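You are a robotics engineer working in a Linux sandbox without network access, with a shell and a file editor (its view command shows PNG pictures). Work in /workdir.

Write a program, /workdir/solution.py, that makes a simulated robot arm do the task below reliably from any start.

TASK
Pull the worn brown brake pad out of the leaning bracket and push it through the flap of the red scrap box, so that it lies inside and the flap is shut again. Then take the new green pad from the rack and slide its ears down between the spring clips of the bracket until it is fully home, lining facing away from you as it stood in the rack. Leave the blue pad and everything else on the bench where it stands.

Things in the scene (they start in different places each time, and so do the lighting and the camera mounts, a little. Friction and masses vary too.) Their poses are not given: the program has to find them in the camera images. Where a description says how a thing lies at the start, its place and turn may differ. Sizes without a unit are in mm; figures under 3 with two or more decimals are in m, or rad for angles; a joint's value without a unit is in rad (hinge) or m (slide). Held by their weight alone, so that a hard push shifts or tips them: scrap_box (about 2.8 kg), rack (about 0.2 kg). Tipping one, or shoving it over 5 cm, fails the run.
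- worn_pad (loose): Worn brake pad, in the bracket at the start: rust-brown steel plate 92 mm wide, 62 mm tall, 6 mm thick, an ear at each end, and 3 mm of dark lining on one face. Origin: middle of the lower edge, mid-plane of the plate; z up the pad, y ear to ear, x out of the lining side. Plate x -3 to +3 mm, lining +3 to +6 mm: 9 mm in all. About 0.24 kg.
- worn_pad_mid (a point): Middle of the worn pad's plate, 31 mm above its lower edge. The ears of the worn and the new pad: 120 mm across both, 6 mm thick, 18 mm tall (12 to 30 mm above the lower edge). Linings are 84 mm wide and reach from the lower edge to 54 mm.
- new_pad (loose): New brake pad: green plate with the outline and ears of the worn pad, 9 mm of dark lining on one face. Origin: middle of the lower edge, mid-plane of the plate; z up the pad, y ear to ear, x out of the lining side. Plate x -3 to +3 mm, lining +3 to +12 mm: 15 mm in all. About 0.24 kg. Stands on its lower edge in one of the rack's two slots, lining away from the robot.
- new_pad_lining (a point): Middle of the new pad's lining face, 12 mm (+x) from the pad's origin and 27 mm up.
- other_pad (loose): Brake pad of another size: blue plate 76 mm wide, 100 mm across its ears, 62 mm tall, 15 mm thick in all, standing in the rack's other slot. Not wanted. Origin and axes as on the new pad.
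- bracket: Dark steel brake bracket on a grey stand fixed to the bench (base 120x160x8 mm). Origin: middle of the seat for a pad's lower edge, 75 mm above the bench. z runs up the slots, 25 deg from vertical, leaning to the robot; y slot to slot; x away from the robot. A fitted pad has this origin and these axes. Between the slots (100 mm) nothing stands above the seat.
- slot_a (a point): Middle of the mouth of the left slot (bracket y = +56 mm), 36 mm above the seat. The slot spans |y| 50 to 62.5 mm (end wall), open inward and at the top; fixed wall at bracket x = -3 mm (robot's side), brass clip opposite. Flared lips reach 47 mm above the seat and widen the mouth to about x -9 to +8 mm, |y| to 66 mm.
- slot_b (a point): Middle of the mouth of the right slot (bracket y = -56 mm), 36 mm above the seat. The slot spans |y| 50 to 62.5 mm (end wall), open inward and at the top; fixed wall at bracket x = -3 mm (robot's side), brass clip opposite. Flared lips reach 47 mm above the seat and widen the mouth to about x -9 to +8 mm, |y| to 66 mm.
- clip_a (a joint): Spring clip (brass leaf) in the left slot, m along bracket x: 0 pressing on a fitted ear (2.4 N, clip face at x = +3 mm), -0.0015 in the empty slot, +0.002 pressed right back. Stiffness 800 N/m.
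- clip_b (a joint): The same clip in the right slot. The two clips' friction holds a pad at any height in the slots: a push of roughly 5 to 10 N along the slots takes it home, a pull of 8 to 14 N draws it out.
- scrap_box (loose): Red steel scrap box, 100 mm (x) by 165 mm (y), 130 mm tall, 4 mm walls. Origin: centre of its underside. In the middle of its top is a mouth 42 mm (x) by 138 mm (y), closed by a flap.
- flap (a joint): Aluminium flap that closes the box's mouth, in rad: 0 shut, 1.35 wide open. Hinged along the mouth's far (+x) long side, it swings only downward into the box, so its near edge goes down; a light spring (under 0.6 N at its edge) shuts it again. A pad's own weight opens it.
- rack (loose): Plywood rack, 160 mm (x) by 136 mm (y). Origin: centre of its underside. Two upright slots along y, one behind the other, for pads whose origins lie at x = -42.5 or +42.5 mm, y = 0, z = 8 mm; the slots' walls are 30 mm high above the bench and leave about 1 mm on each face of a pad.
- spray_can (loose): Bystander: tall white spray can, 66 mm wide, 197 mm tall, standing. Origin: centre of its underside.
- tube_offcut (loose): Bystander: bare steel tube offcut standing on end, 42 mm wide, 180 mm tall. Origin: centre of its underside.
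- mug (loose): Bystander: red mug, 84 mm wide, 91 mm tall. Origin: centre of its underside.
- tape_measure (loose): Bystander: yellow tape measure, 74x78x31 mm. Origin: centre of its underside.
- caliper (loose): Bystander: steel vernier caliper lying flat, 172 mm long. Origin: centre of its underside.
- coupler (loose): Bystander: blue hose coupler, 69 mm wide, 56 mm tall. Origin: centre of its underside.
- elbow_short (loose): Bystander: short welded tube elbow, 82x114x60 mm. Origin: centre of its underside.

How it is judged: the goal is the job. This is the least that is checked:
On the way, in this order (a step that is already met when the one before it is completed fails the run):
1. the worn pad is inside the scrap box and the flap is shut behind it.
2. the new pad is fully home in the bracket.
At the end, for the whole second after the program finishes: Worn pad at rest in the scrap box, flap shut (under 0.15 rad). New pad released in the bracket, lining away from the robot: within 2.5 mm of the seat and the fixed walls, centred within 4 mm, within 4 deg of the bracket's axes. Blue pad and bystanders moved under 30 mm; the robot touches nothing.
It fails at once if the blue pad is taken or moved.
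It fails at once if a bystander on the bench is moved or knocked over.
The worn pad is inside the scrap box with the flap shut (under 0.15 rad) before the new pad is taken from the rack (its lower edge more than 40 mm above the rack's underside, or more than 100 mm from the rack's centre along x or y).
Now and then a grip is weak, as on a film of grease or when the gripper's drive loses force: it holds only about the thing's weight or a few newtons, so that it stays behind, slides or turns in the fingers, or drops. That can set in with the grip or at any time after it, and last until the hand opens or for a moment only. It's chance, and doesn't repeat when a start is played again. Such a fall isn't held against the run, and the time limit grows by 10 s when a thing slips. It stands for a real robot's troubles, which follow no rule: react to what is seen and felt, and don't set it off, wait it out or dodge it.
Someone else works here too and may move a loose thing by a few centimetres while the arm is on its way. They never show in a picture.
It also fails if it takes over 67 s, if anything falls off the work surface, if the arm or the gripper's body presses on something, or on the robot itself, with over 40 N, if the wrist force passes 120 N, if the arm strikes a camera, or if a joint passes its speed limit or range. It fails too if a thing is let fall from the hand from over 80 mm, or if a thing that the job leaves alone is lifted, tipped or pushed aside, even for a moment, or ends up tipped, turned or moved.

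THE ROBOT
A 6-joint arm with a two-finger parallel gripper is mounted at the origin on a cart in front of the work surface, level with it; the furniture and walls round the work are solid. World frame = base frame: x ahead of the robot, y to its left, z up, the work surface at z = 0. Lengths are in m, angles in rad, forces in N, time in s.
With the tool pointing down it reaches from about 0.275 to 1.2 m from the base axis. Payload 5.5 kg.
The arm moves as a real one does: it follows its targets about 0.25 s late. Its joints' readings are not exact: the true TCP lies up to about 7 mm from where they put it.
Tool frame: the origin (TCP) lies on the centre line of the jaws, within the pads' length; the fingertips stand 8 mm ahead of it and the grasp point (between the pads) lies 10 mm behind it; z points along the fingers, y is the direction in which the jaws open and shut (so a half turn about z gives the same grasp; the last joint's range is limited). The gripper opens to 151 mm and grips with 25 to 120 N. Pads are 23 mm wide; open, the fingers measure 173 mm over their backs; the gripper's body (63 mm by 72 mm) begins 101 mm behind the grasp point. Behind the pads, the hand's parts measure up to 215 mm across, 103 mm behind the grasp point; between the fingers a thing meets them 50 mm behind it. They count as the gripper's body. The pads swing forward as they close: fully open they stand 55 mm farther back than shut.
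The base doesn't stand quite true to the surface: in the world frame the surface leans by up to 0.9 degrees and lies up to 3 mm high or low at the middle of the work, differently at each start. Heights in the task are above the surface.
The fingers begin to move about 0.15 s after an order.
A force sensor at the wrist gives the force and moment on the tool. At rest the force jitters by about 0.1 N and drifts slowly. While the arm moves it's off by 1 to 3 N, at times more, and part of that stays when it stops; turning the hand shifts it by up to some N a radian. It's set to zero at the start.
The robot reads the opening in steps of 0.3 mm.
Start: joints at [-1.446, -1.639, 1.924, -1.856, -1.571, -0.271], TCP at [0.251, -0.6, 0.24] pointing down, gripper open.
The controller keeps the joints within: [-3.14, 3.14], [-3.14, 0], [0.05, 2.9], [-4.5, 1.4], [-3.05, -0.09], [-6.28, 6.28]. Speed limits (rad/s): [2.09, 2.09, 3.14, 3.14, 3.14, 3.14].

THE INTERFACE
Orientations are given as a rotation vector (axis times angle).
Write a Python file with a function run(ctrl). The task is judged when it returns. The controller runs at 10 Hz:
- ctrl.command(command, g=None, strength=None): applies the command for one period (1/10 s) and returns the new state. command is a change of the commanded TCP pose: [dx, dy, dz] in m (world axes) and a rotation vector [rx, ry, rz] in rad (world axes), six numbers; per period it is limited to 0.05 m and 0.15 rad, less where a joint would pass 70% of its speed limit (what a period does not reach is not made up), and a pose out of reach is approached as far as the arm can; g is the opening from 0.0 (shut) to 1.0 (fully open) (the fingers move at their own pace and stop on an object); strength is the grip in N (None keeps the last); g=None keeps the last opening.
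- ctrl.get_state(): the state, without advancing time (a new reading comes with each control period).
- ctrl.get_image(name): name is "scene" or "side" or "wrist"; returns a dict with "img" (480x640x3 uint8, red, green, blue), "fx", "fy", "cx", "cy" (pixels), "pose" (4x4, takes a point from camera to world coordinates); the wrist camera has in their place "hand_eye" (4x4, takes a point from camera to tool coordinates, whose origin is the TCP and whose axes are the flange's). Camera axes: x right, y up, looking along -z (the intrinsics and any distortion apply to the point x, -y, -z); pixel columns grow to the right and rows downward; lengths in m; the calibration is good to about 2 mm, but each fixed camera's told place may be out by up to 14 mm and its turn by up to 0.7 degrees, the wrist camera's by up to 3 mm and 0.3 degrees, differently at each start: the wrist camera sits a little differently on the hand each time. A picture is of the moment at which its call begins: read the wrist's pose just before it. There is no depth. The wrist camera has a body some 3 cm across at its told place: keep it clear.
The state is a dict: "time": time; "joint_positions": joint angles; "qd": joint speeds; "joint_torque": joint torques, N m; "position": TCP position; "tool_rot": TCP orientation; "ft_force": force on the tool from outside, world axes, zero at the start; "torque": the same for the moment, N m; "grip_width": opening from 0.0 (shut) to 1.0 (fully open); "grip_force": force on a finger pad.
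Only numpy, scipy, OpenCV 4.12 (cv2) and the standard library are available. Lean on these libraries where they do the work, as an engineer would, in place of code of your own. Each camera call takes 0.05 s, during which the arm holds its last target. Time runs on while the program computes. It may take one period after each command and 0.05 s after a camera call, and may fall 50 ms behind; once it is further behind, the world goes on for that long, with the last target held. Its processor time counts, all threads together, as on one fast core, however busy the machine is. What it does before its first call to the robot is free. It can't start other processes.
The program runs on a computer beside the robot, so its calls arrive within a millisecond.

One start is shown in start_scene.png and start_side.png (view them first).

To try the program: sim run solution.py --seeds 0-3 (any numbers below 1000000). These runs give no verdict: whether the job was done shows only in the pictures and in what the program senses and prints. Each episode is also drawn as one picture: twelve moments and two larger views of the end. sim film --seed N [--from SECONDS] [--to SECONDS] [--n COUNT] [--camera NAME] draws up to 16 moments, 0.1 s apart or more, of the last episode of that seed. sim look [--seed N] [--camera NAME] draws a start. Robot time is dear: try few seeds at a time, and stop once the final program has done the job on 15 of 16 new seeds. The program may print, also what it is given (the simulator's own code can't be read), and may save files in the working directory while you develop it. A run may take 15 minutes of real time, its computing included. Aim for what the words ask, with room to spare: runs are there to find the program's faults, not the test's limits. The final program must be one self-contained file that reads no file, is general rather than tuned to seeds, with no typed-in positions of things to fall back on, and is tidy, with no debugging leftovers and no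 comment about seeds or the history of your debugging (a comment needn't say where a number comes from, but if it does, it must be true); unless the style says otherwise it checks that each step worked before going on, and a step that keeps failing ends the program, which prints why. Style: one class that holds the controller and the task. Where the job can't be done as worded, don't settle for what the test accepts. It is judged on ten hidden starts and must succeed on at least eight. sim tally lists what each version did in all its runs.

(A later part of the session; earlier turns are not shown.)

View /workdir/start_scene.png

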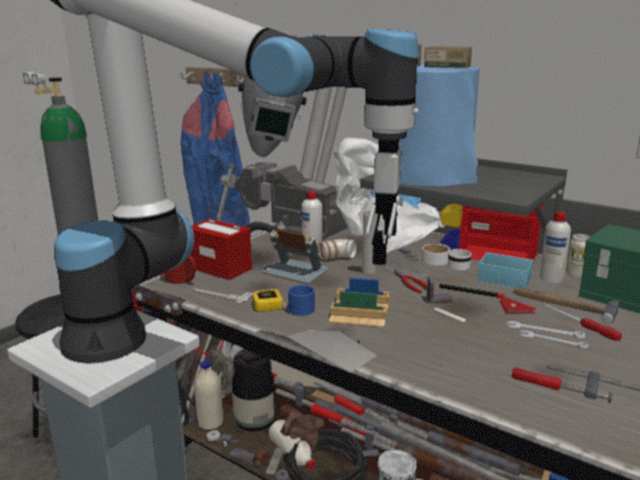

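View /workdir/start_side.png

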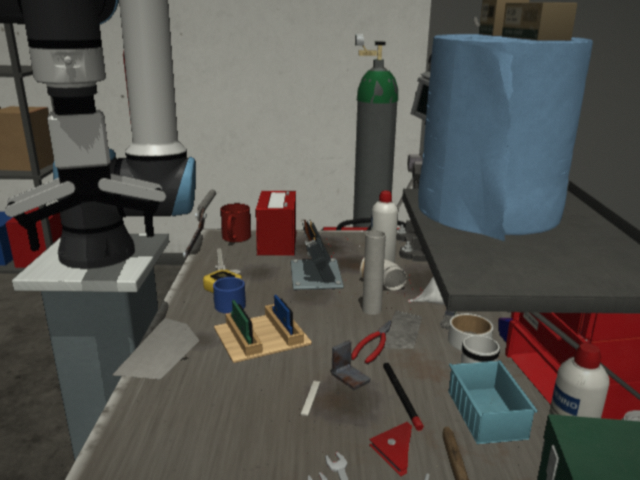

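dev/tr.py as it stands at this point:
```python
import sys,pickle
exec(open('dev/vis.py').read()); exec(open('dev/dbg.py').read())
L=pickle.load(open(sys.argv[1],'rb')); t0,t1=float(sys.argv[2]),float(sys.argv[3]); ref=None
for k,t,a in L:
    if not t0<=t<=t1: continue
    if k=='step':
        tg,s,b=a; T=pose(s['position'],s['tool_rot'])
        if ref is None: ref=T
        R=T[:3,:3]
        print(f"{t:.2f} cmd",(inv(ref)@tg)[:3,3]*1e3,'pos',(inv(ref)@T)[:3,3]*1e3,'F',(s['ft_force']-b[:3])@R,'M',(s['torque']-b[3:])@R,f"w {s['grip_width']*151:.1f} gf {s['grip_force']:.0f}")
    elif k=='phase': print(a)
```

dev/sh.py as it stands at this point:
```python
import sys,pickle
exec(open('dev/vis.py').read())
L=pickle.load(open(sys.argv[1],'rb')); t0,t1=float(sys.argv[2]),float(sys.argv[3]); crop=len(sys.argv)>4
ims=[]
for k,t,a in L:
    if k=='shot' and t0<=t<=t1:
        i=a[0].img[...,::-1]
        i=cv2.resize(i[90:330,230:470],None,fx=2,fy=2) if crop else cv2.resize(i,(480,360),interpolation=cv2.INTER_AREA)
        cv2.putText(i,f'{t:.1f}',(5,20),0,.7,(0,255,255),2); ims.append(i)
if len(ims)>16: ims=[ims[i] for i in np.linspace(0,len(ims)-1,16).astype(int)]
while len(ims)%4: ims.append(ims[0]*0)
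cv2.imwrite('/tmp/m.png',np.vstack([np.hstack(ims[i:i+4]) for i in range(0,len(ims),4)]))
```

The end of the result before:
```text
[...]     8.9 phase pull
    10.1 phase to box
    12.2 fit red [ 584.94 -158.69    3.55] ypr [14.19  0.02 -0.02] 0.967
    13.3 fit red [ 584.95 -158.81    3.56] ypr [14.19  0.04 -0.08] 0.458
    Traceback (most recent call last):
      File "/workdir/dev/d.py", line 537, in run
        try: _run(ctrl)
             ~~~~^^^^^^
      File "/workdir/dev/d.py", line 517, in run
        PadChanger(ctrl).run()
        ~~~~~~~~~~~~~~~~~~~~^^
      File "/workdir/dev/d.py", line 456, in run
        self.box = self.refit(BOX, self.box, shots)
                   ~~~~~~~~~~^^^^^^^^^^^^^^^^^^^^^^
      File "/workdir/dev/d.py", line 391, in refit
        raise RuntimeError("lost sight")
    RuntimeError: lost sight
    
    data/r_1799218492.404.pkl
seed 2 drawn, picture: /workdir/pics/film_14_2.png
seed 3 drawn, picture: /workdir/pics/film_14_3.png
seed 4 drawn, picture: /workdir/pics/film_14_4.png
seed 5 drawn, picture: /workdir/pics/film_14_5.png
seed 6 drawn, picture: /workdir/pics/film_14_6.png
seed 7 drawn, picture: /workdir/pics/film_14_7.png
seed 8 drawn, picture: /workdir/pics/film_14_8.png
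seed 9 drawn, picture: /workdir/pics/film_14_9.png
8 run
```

```bash
cd /workdir; python3 dev/tr.py data/r_1799218384.099.pkl 21.5 29.3 | cut -c1-150;  python3 dev/tr.py data/r_1799218486.278.pkl 21.5 26.5; python3 dev/tr.py data/r_1799218489.214.pkl 12.3 15.5; python3 dev/sh.py data/r_1799218384.099.pkl 20 40 c; cp /tmp/m.png /tmp/m2.png; python3 dev/sh.py data/r_1799218486.278.pkl 20 40
```

View /tmp/m2.png

View /tmp/m.png

```text
21.56 cmd [ 0.   -0.03  0.18] pos [0. 0. 0.] F [ 0.21 -0.16 -2.9 ] M [ 0.04 -0.   -0.  ] w 41.9 gf 0
('grip new',)
21.71 cmd [ 0.   -0.03  0.19] pos [ 0.01 -0.02  0.1 ] F [ 0.08 -0.05  0.08] M [-0.01 -0.    0.01] w 41.9 gf 0
21.81 cmd [ 0.   -0.03  0.2 ] pos [ 0.01 -0.01  0.15] F [ 0.1  -0.03  0.  ] M [-0.01 -0.    0.  ] w 35.8 gf 0
21.91 cmd [ 0.   -0.03  0.21] pos [-0.02 -0.01  0.17] F [ 0.01 -0.15  0.19] M [ 0.   -0.   -0.01] w 19.6 gf 0
22.01 cmd [ 0.   -0.03  0.22] pos [ 0.03 -0.58 -0.24] F [-0.19 -0.5  -4.98] M [ 0.31 -0.05  0.  ] w 13.1 gf 41
22.11 cmd [ 0.   -0.03  0.23] pos [ 0.03 -0.61 -0.27] F [-0.08 -0.7  -4.76] M [ 0.27 -0.07  0.01] w 13.1 gf 41
22.21 cmd [ 0.   -0.03  0.24] pos [ 0.03 -0.44 -0.14] F [ 0.04 -0.24 -3.9 ] M [ 0.08 -0.01  0.01] w 12.9 gf 41
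22.31 cmd [ 0.   -0.03  0.25] pos [ 0.04 -0.46 -0.14] F [-0.18 -0.09 -4.21] M [ 0.06 -0.01  0.  ] w 12.9 gf 41
22.41 cmd [ 0.   -0.03  0.26] pos [ 0.03 -0.46 -0.14] F [-0.07 -0.01 -4.29] M [ 0.03 -0.01  0.  ] w 12.9 gf 41
22.56 cmd [ 0.   -0.03 -7.74] pos [ 0.01 -0.28 -0.26] F [ 0.05 -1.78  3.5 ] M [0.69 0.06 0.04] w 12.9 gf 40
22.66 cmd [ -0.    -0.02 -15.74] pos [-0.01  0.2  -2.38] F [-0.15 -1.22  3.55] M [ 0.5 -0.   0. ] w 12.9 gf 40
22.76 cmd [ -0.    -0.02 -23.74] pos [ 0.    0.21 -7.32] F [-0.91 -1.08  3.71] M [ 0.2  -0.02  0.01] w 12.9 gf 40
22.86 cmd [ -0.    -0.02 -31.74] pos [  0.01   0.22 -13.73] F [-0.06 -0.26  4.08] M [ 0.02 -0.02 -0.  ] w 12.9 gf 40
22.96 cmd [ -0.    -0.02 -34.74] pos [ -0.01   0.13 -20.87] F [ 0.2  -0.26  1.87] M [ 0.02 -0.01  0.  ] w 12.9 gf 40
('to bracket',)
23.11 cmd [ -0.01  -0.1  -46.44] pos [ -0.02   0.09 -29.42] F [-0.38  0.6   3.96] M [ 0.01 -0.02 -0.  ] w 12.9 gf 40
23.26 cmd [ -0.02  -0.25 -69.83] pos [ -0.01   0.18 -38.97] F [-0.67 -0.09  4.29] M [ 0.03 -0.01  0.  ] w 12.9 gf 40
23.36 cmd [  -0.04   -0.47 -104.92] pos [ -0.01   0.2  -50.4 ] F [ 0.78 -0.5   4.84] M [-0.01 -0.02 -0.01] w 12.9 gf 40
23.46 cmd [  -0.06   -0.69 -140.01] pos [ -0.01  -0.42 -70.55] F [-1.11 -0.12  5.05] M [ 0.02 -0.02 -0.01] w 12.9 gf 40
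23.61 cmd [  -0.09   -0.91 -175.1 ] pos [   0.03   -1.9  -109.33] F [-0.23 -0.52  3.37] M [ 0.05 -0.01 -0.  ] w 12.9 gf 40
23.71 cmd [  -0.1    -1.06 -198.5 ] pos [   0.02   -2.07 -135.33] F [0.64 0.07 3.01] M [ 0.02 -0.02  0.01] w 12.9 gf 40
23.81 cmd [  -0.11   -1.14 -210.19] pos [   0.01   -2.42 -161.47] F [-1.23 -0.4   2.41] M [ 0.04 -0.01  0.  ] w 12.9 gf 40
23.96 cmd [  10.65    4.99 -210.24] pos [   0.36   -2.12 -190.62] F [-1.48 -0.91  1.01] M [ 0.16 -0.17  0.  ] w 12.9 gf 40
24.11 cmd [  32.17   17.25 -210.33] pos [   6.01    1.66 -203.53] F [-2.33 -1.37  2.44] M [ 0.21 -0.3  -0.  ] w 12.9 gf 40
24.21 cmd [  64.44   35.65 -210.47] pos [  16.21    7.53 -207.27] F [-2.5  -3.16  3.31] M [ 0.22 -0.45 -0.  ] w 12.9 gf 40
24.31 cmd [  96.72   54.04 -210.6 ] pos [  35.42   18.08 -209.82] F [-1.73 -1.46  4.33] M [-0.05 -0.31  0.01] w 12.9 gf 40
24.46 cmd [ 129.     72.43 -210.74] pos [  71.51   38.69 -211.88] F [-0.32  0.63  1.59] M [-0.59 -0.04 -0.  ] w 12.9 gf 40
24.56 cmd [ 161.27   90.82 -210.88] pos [  95.83   52.95 -212.5 ] F [-1.12  0.65  2.01] M [-0.82  0.01 -0.  ] w 12.9 gf 40
24.66 cmd [ 182.79  103.08 -210.97] pos [ 121.12   68.3  -212.73] F [0.99 0.14 1.89] M [-1.12  0.16  0.  ] w 12.9 gf 40
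24.81 cmd [ 193.55  109.21 -211.01] pos [ 153.31   87.87 -212.22] F [0.91 2.1  2.61] M [-1.62  0.3  -0.  ] w 12.9 gf 40
24.91 cmd [ 193.55  109.29 -199.49] pos [ 167.7    96.1  -211.36] F [1.22 2.05 1.7 ] M [-1.75  0.31 -0.01] w 12.9 gf 40
25.06 cmd [ 193.57  109.43 -176.45] pos [ 179.54  102.23 -204.95] F [-1.02  1.07  1.12] M [-1.68  0.18 -0.01] w 12.9 gf 40
25.16 cmd [ 193.59  109.65 -141.89] pos [ 183.1   103.65 -194.45] F [-0.24  0.85  1.63] M [-1.61  0.09 -0.01] w 12.9 gf 40
25.26 cmd [ 193.6   109.8  -118.85] pos [ 185.08  104.19 -175.02] F [0.97 0.35 2.9 ] M [-1.7   0.07 -0.01] w 12.9 gf 40
25.41 cmd [ 193.61  109.87 -107.33] pos [ 185.93  104.99 -142.67] F [-1.36  1.68  3.83] M [-1.85  0.03 -0.01] w 12.9 gf 40
25.51 cmd [ 193.61  109.87 -107.33] pos [ 186.01  105.34 -127.19] F [0.53 2.24 3.51] M [-1.86  0.04 -0.01] w 12.9 gf 40
25.61 cmd [ 193.61  109.87 -107.33] pos [ 185.89  105.64 -117.33] F [-0.01  1.54  3.46] M [-1.81  0.04 -0.01] w 12.9 gf 40
25.71 cmd [ 193.61  109.87 -107.33] pos [ 185.77  105.83 -112.04] F [0.36 1.7  3.05] M [-1.8   0.04 -0.  ] w 12.9 gf 40
25.81 cmd [ 193.61  109.87 -107.33] pos [ 185.75  105.89 -109.5 ] F [-0.48  0.95  2.87] M [-1.77  0.02 -0.  ] w 12.9 gf 40
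25.91 cmd [ 193.61  109.87 -107.33] pos [ 185.76  105.91 -108.27] F [0.13 0.95 2.59] M [-1.76  0.04 -0.01] w 12.9 gf 40
26.01 cmd [ 193.61  109.87 -107.33] pos [ 185.74  105.93 -107.68] F [-0.29  1.3   3.31] M [-1.75  0.02 -0.01] w 12.9 gf 40
26.11 cmd [ 193.61  109.87 -107.33] pos [ 185.75  105.92 -107.43] F [-0.34  1.35  2.97] M [-1.75  0.02 -0.  ] w 12.9 gf 40
26.21 cmd [ 193.61  109.87 -107.33] pos [ 185.75  105.92 -107.3 ] F [-0.28  1.16  2.95] M [-1.74  0.02 -0.01] w 12.9 gf 40
26.31 cmd [ 193.61  109.87 -107.33] pos [ 185.74  105.93 -107.23] F [-0.16  1.25  3.04] M [-1.75  0.01  0.  ] w 12.9 gf 40
26.41 cmd [ 193.61  109.87 -107.33] pos [ 185.73  105.93 -107.21] F [-0.31  1.18  2.86] M [-1.74  0.03 -0.01] w 12.9 gf 40
26.51 cmd [ 193.61  109.87 -107.33] pos [ 185.75  105.92 -107.22] F [-0.28  1.15  2.93] M [-1.73  0.03 -0.  ] w 12.9 gf 40
26.61 cmd [ 193.61  109.87 -107.33] pos [ 185.72  105.94 -107.17] F [-0.28  1.3   2.99] M [-1.74  0.02 -0.01] w 12.9 gf 40
('insert',)
26.76 cmd [ 193.47  108.62 -104.61] pos [ 185.68  105.89 -107.09] F [-0.08 -0.03 -0.1 ] M [-0.01 -0.01  0.  ] w 12.9 gf 40
26.86 cmd [ 193.32  107.36 -101.89] pos [ 185.74  105.46 -106.28] F [ 0.32  0.08 -0.34] M [-0.01  0.01  0.  ] w 12.9 gf 40
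26.96 cmd [193.18 106.1  -99.17] pos [ 185.63  104.67 -104.55] F [ 0.23 -0.2   0.04] M [-0.01  0.    0.  ] w 12.9 gf 40
27.06 cmd [193.04 104.85 -96.45] pos [ 185.53  103.66 -102.35] F [ 0.49 -0.18  0.04] M [-0.01  0.    0.01] w 12.9 gf 40
27.16 cmd [192.89 103.59 -93.73] pos [185.43 102.61 -99.8 ] F [ 0.94  1.78 -1.37] M [-0.67  0.09 -0.08] w 12.9 gf 40
27.26 cmd [192.75 102.34 -91.01] pos [185.3  101.44 -97.18] F [ 0.32  3.02 -1.01] M [-0.87  0.17 -0.09] w 12.9 gf 40
27.36 cmd [192.61 101.11 -88.28] pos [185.47 100.1  -94.87] F [ 4.52  0.37 -1.77] M [-0.48  1.72 -0.14] w 12.9 gf 40
27.46 cmd [192.54  99.84 -85.55] pos [185.52  98.94 -92.13] F [  6.37   5.07 -11.08] M [-2.05  1.98 -0.2 ] w 12.9 gf 41
27.56 cmd [192.53  98.65 -82.8 ] pos [186.21  97.38 -90.35] F [ 10.89   8.18 -21.04] M [-3.26  3.34 -0.31] w 12.9 gf 42
27.66 cmd [192.67  97.52 -80.  ] pos [186.91  95.94 -88.35] F [ 16.83  10.6  -29.76] M [-4.5   5.29 -0.28] w 12.9 gf 43
27.76 cmd [192.67  97.52 -80.  ] pos [187.59  94.66 -86.22] F [ 22.62   8.01 -24.05] M [-3.73  7.73 -0.3 ] w 12.9 gf 42
27.86 cmd [192.67  97.52 -80.  ] pos [187.98  93.8  -84.53] F [ 25.05  11.96 -31.5 ] M [-5.07  8.76 -0.45] w 12.9 gf 44
27.96 cmd [192.67  97.52 -80.  ] pos [188.16  93.35 -83.63] F [ 26.26  12.38 -32.33] M [-5.24  9.12 -0.45] w 12.9 gf 44
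28.06 cmd [192.67  97.52 -80.  ] pos [188.22  93.09 -83.17] F [ 24.79  13.24 -35.  ] M [-5.7   8.55 -0.47] w 12.9 gf 45
28.16 cmd [192.67  97.52 -80.  ] pos [188.26  92.96 -82.98] F [ 24.84  13.32 -35.38] M [-5.68  8.51 -0.44] w 12.9 gf 45
28.26 cmd [192.67  97.52 -80.  ] pos [188.26  92.9  -82.9 ] F [ 24.36  13.87 -36.89] M [-5.86  8.3  -0.43] w 12.9 gf 45
28.36 cmd [192.67  97.52 -80.  ] pos [188.24  92.87 -82.83] F [ 24.08  13.54 -36.78] M [-5.73  8.28 -0.42] w 12.9 gf 45
28.46 cmd [192.67  97.52 -80.  ] pos [188.23  92.89 -82.66] F [ 26.9    9.75 -26.24] M [-4.27  9.61 -0.38] w 12.9 gf 44
28.56 cmd [192.67  97.52 -80.  ] pos [188.23  92.91 -82.56] F [ 27.85  10.51 -26.72] M [-4.44  9.81 -0.4 ] w 12.9 gf 44
28.66 cmd [192.67  97.52 -80.  ] pos [188.24  92.9  -82.56] F [ 27.93  10.42 -26.66] M [-4.45  9.81 -0.39] w 12.9 gf 44
28.76 cmd [188.24  92.9  -82.56] pos [188.15  92.81 -82.6 ] F [ 31.48  12.63 -26.28] M [-5.27 11.18 -0.44] w 12.9 gf 44
28.86 cmd [188.24  92.9  -82.56] pos [187.66  92.11 -82.98] F [ 43.86  22.54 -25.83] M [-9.14 16.06 -0.64] w 12.9 gf 45
28.96 cmd [188.24  92.9  -82.56] pos [187.08  91.05 -83.68] F [ 51.74  29.11 -27.81] M [-12.1   19.13  -1.02] w 12.9 gf 48
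('release',)
29.11 cmd [188.24  92.9  -82.56] pos [186.66  90.37 -84.05] F [ 57.83  34.58 -29.58] M [-14.63  21.63  -0.95] w 12.9 gf 48
29.21 cmd [188.24  92.9  -82.56] pos [184.43  89.42 -83.95] F [ 0.82 -0.28 -3.47] M [0.36 0.13 0.01] w 19.3 gf 0
21.52 cmd [ 0.02 -0.02  0.4 ] pos [0. 0. 0.] F [ 0.53 -0.19 -2.79] M [-0.02 -0.03  0.01] w 41.9 gf 0
21.62 cmd [ 0.02 -0.02  0.4 ] pos [ 0.01 -0.01  0.2 ] F [ 0.24 -0.09 -2.54] M [-0.01 -0.03 -0.  ] w 41.9 gf 0
('grip new',)
21.77 cmd [ 0.02 -0.02  0.41] pos [ 0.01 -0.01  0.33] F [ 0.02 -0.03  0.  ] M [ 0.01 -0.   -0.01] w 41.9 gf 0
21.88 cmd [ 0.02 -0.02  0.42] pos [-0.01 -0.03  0.34] F [-0.   -0.06  0.04] M [ 0.01  0.   -0.01] w 35.8 gf 0
21.98 cmd [ 0.02 -0.02  0.43] pos [-0.  -0.   0.4] F [-0.07 -0.01  0.03] M [ 0. -0.  0.] w 19.6 gf 0
22.07 cmd [ 0.02 -0.02  0.44] pos [ 0.04 -0.47 -0.02] F [-0.1  -0.17 -4.47] M [ 0.14 -0.02 -0.  ] w 13.1 gf 41
22.18 cmd [ 0.02 -0.02  0.45] pos [ 0.04 -0.47  0.01] F [-0.19  0.04 -4.34] M [ 0.04 -0.05 -0.  ] w 13.1 gf 41
22.27 cmd [ 0.02 -0.02  0.46] pos [ 0.05 -0.44  0.04] F [ 0.16 -1.24  1.11] M [ 0.27 -0.01  0.  ] w 13.4 gf 32
22.38 cmd [ 0.02 -0.02  0.47] pos [ 0.03 -0.14  0.33] F [ 0.16 -0.47 -0.68] M [ 0.18  0.03 -0.  ] w 14.8 gf 6
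22.48 cmd [ 0.02 -0.02  0.48] pos [ 0.01 -0.14  0.36] F [ 0.14 -0.39 -0.68] M [ 0.19  0.01 -0.  ] w 14.8 gf 5
22.62 cmd [ 0.02 -0.02 -7.52] pos [ 0.02 -0.01  0.18] F [ 0.1  -0.68  0.83] M [ 0.25  0.   -0.  ] w 14.8 gf 5
22.73 cmd [  0.02  -0.02 -15.52] pos [ 0.01  0.06 -2.26] F [ 0.18 -1.19  1.23] M [ 0.29 -0.   -0.01] w 14.8 gf 5
22.82 cmd [  0.02  -0.02 -23.52] pos [-0.01  0.03 -7.23] F [-0.09 -0.06 -0.03] M [ 0.14 -0.01 -0.  ] w 14.8 gf 4
22.93 cmd [  0.02  -0.02 -31.52] pos [  0.02  -0.01 -13.71] F [-0.08  0.12  0.48] M [ 0.07 -0.01 -0.  ] w 14.8 gf 4
23.02 cmd [  0.02  -0.01 -34.52] pos [  0.01  -0.09 -20.86] F [0.24 0.09 1.58] M [ 0.05 -0.    0.  ] w 14.5 gf 5
('to bracket',)
23.18 cmd [  0.01  -0.07 -45.83] pos [  0.01  -0.02 -29.33] F [-0.72  0.89  0.31] M [-0.25 -0.01  0.01] w 5.3 gf 7
23.32 cmd [  0.01  -0.18 -68.43] pos [  0.01  -0.04 -38.76] F [0.05 0.12 2.79] M [ 0.01  0.   -0.  ] w 0.0 gf 0
23.43 cmd [  -0.     -0.34 -102.34] pos [  0.01   0.02 -49.83] F [ 0.02 -0.71  1.95] M [-0.01 -0.01  0.  ] w 0.0 gf 0
23.52 cmd [  -0.01   -0.5  -136.24] pos [  0.05  -0.47 -69.36] F [-0.65 -0.65  1.21] M [-0.   -0.01  0.01] w -0.0 gf 0
23.68 cmd [  -0.03   -0.67 -170.15] pos [   0.12   -1.73 -106.95] F [ 1.26 -0.81 -1.41] M [ 0.02 -0.   -0.  ] w -0.0 gf 0
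23.77 cmd [  -0.03   -0.77 -192.75] pos [   0.1    -1.82 -132.04] F [-1.   -0.24  0.63] M [-0. -0.  0.] w 0.0 gf 0
23.88 cmd [  -0.04   -0.83 -204.05] pos [   0.1    -2.13 -157.32] F [-0.19 -0.93 -1.5 ] M [ 0.01  0.   -0.  ] w -0.0 gf 0
24.02 cmd [  11.94    3.34 -204.08] pos [   0.5    -1.93 -185.47] F [-0.21  0.03 -1.25] M [ 0.07 -0.14 -0.  ] w -0.0 gf 0
24.18 cmd [  35.9    11.68 -204.12] pos [   6.72    0.73 -197.86] F [-0.71 -1.78 -1.57] M [ 0.1  -0.24 -0.01] w -0.0 gf 0
24.27 cmd [  71.84   24.18 -204.2 ] pos [  17.89    4.68 -201.23] F [-3.45 -2.93 -1.57] M [ 0.11 -0.37 -0.01] w -0.0 gf 0
24.38 cmd [ 107.78   36.69 -204.27] pos [  38.77   11.43 -203.15] F [-0.31 -0.7  -1.05] M [-0.05 -0.24 -0.  ] w -0.0 gf 0
24.52 cmd [ 143.72   49.19 -204.34] pos [  78.43   24.94 -204.41] F [ 0.56 -0.42 -0.33] M [-0.38 -0.05 -0.01] w 0.0 gf 0
24.62 cmd [ 179.66   61.7  -204.41] pos [ 105.76   34.33 -204.74] F [-0.99  1.65 -0.87] M [-0.48 -0.08  0.  ] w 0.0 gf 0
24.73 cmd [ 215.6    74.2  -204.48] pos [ 136.77   45.02 -204.82] F [0.14 0.34 0.31] M [-0.66 -0.02 -0.01] w 0.0 gf 0
24.88 cmd [ 239.56   82.54 -204.53] pos [ 182.5    61.33 -204.5 ] F [ 0.55  1.65 -1.5 ] M [-1.07  0.19 -0.01] w 0.0 gf 0
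24.98 cmd [ 251.54   86.71 -204.55] pos [ 206.88   70.23 -204.34] F [ 0.24  0.58 -0.16] M [-1.21  0.22 -0.02] w 0.0 gf 0
25.07 cmd [ 251.54   86.76 -193.82] pos [ 226.46   77.34 -203.92] F [ 2.89  2.18 -1.06] M [-1.34  0.31 -0.02] w 0.0 gf 0
25.23 cmd [ 251.55   86.86 -172.36] pos [ 242.78   83.29 -198.49] F [ 0.74 -0.26 -1.34] M [-1.33  0.16 -0.02] w 0.0 gf 0
25.32 cmd [ 251.56   87.01 -140.17] pos [ 247.76   84.74 -188.89] F [-0.37 -0.41 -1.39] M [-1.26  0.06 -0.03] w 0.0 gf 0
25.43 cmd [ 251.56   87.12 -118.71] pos [ 250.36   85.27 -170.94] F [ 1.02 -0.61 -0.5 ] M [-1.31  0.07 -0.02] w 0.0 gf 0
25.57 cmd [ 251.57   87.17 -107.98] pos [ 251.55   86.16 -140.8 ] F [ 0.06 -0.63 -0.49] M [-1.42  0.03 -0.03] w 0.0 gf 0
25.68 cmd [ 251.57   87.17 -107.98] pos [ 251.7    86.56 -126.42] F [-0.14 -0.34  0.53] M [-1.41  0.03 -0.03] w 0.0 gf 0
25.77 cmd [ 251.57   87.17 -107.98] pos [ 251.64   86.89 -117.26] F [-0.11  1.01  0.48] M [-1.42  0.02 -0.01] w 0.0 gf 0
25.88 cmd [ 251.57   87.17 -107.98] pos [ 251.55   87.07 -112.41] F [-0.49  0.31  0.84] M [-1.38  0.02 -0.02] w 0.0 gf 0
25.98 cmd [ 251.57   87.17 -107.98] pos [ 251.56   87.12 -110.12] F [-0.34  0.37  0.46] M [-1.36  0.02 -0.02] w 0.0 gf 0
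26.07 cmd [ 251.57   87.17 -107.98] pos [ 251.52   87.16 -108.96] F [0.04 0.39 0.01] M [-1.35  0.02 -0.02] w 0.0 gf 0
26.18 cmd [ 251.57   87.17 -107.98] pos [ 251.54   87.16 -108.45] F [ 0.15  0.39 -0.05] M [-1.35  0.02 -0.02] w 0.0 gf 0
26.27 cmd [ 251.57   87.17 -107.98] pos [ 251.55   87.17 -108.19] F [-0.09  0.56 -0.12] M [-1.35  0.01 -0.02] w 0.0 gf 0
('insert',)
26.43 cmd [ 251.42   85.92 -105.26] pos [ 251.53   87.1  -107.98] F [-0.21 -0.03 -0.28] M [ 0.  0. -0.] w 0.0 gf 0
12.32 cmd [3.71 0.09 1.78] pos [0. 0. 0.] F [-0.49  0.24  2.13] M [ 1.29 -0.24 -0.01] w 5.6 gf 41
12.43 cmd [3.71 0.09 1.78] pos [1.83 0.13 1.11] F [ 0.38 -0.04  2.14] M [ 1.29 -0.28 -0.01] w 5.6 gf 41
12.53 cmd [3.71 0.09 1.78] pos [2.75 0.18 1.61] F [0.23 0.03 2.07] M [ 1.3  -0.3  -0.01] w 5.6 gf 41
12.62 cmd [3.71 0.09 1.78] pos [3.18 0.2  1.87] F [ 0.   -0.06  2.02] M [ 1.3  -0.31 -0.01] w 5.6 gf 41
12.78 cmd [ 3.23 -0.21  6.66] pos [3.4  0.14 2.15] F [-0.05 -0.18  1.66] M [ 1.29 -0.31  0.  ] w 5.6 gf 41
12.93 cmd [ 3.23 -0.21  6.66] pos [3.3  0.06 4.4 ] F [-0.37 -0.29  2.64] M [ 1.3  -0.34 -0.01] w 5.6 gf 41
13.03 cmd [ 3.23 -0.21  6.66] pos [3.14 0.02 5.66] F [ 0.25 -0.58  2.75] M [ 1.3  -0.34  0.  ] w 5.6 gf 41
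('post',)
13.12 cmd [ 3.27 -0.2  12.66] pos [ 3.14 -0.05  6.47] F [-0.16  0.03 -0.38] M [ 0. -0. -0.] w 5.6 gf 41
13.22 cmd [ 3.31 -0.19 18.66] pos [ 3.18 -0.12  8.66] F [-0.06  0.17 -0.12] M [0.01 0.   0.01] w 5.6 gf 41
13.32 cmd [ 3.34 -0.18 24.66] pos [ 3.18 -0.13 12.61] F [-0.84  0.46 -1.01] M [ 0.   -0.    0.01] w 5.6 gf 41
13.43 cmd [ 3.38 -0.17 30.66] pos [ 3.17 -0.12 17.57] F [ 0.09  0.88 -1.11] M [-0.    0.01  0.  ] w 5.6 gf 41
13.53 cmd [ 3.42 -0.16 36.66] pos [ 3.23 -0.11 23.05] F [ 1.55 -0.5  -1.17] M [-0.   -0.01 -0.  ] w 5.6 gf 41
13.62 cmd [ 3.45 -0.15 42.66] pos [ 3.29 -0.11 28.78] F [-2.32  0.37 -9.72] M [-0.   -0.39 -0.01] w 5.6 gf 42
13.72 cmd [ 3.48 -0.15 48.66] pos [ 3.9  -0.64 33.71] F [ -3.37   1.5  -13.5 ] M [-0.11 -0.77  0.01] w 5.6 gf 42
13.82 cmd [ 3.48 -0.15 48.66] pos [ 3.84 -0.66 39.37] F [ -5.84   0.09 -14.55] M [-0.11 -1.48  0.01] w 5.6 gf 42
13.93 cmd [ 3.48 -0.15 48.66] pos [ 3.47 -0.59 43.6 ] F [ -8.2    0.39 -15.05] M [-0.   -2.4  -0.02] w 5.6 gf 43
14.03 cmd [ 3.48 -0.15 48.66] pos [ 3.51 -0.62 45.8 ] F [ -7.93  -0.1  -15.2 ] M [ 0.03 -2.29  0.  ] w 5.6 gf 43
14.12 cmd [ 3.48 -0.15 48.66] pos [ 3.48 -0.63 46.95] F [ -7.67   0.25 -14.71] M [ 0.08 -2.28 -0.02] w 5.6 gf 43
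14.22 cmd [ 3.48 -0.15 48.66] pos [ 3.51 -0.64 47.46] F [ -7.56   0.1  -15.21] M [-0.01 -2.32 -0.01] w 5.6 gf 44
14.32 cmd [ 3.48 -0.15 48.66] pos [ 3.5  -0.66 47.7 ] F [ -7.76   0.06 -15.29] M [ 0.02 -2.32 -0.01] w 5.6 gf 44
14.43 cmd [ 3.48 -0.15 48.66] pos [ 3.56 -0.67 47.77] F [ -7.42  -0.   -15.2 ] M [ 0.   -2.32 -0.  ] w 5.6 gf 44
14.53 cmd [ 3.48 -0.15 48.66] pos [ 3.55 -0.66 47.84] F [ -7.79   0.19 -15.56] M [-0.04 -2.33 -0.  ] w 5.6 gf 44
14.62 cmd [ 3.48 -0.15 48.66] pos [ 3.56 -0.67 47.84] F [ -7.75   0.21 -15.73] M [-0.06 -2.33 -0.  ] w 5.6 gf 44
14.72 cmd [ 3.48 -0.15 48.66] pos [ 3.55 -0.67 47.86] F [ -7.74   0.2  -15.71] M [-0.06 -2.33 -0.  ] w 5.6 gf 44
14.88 cmd [ 3.48 -0.15 48.66] pos [ 3.56 -0.67 47.88] F [ -7.77   0.28 -15.67] M [-0.06 -2.34 -0.  ] w 5.6 gf 44
14.97 cmd [ 3.48 -0.15 48.66] pos [ 3.48 -0.41 48.19] F [ 0.16  0.47 -2.78] M [-0.01  0.07 -0.  ] w 11.7 gf 0
15.07 cmd [ 3.48 -0.15 48.66] pos [ 3.45 -0.16 48.61] F [ 0.01  0.39 -2.83] M [ 0.   -0.    0.01] w 13.1 gf 0
15.18 cmd [ 3.48 -0.15 48.66] pos [ 3.46 -0.14 48.69] F [ 0.02  0.26 -2.99] M [-0.   -0.01 -0.  ] w 13.1 gf 0
15.28 cmd [ 3.48 -0.15 48.66] pos [ 3.47 -0.13 48.7 ] F [-0.09  0.37 -3.04] M [-0.   -0.01  0.  ] w 13.1 gf 0
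('out',)
15.43 cmd [ 3.46 -0.15 44.49] pos [ 3.45 -0.12 48.56] F [ 0.03  0.42 -2.85] M [-0.   -0.01  0.01] w 13.1 gf 0
```

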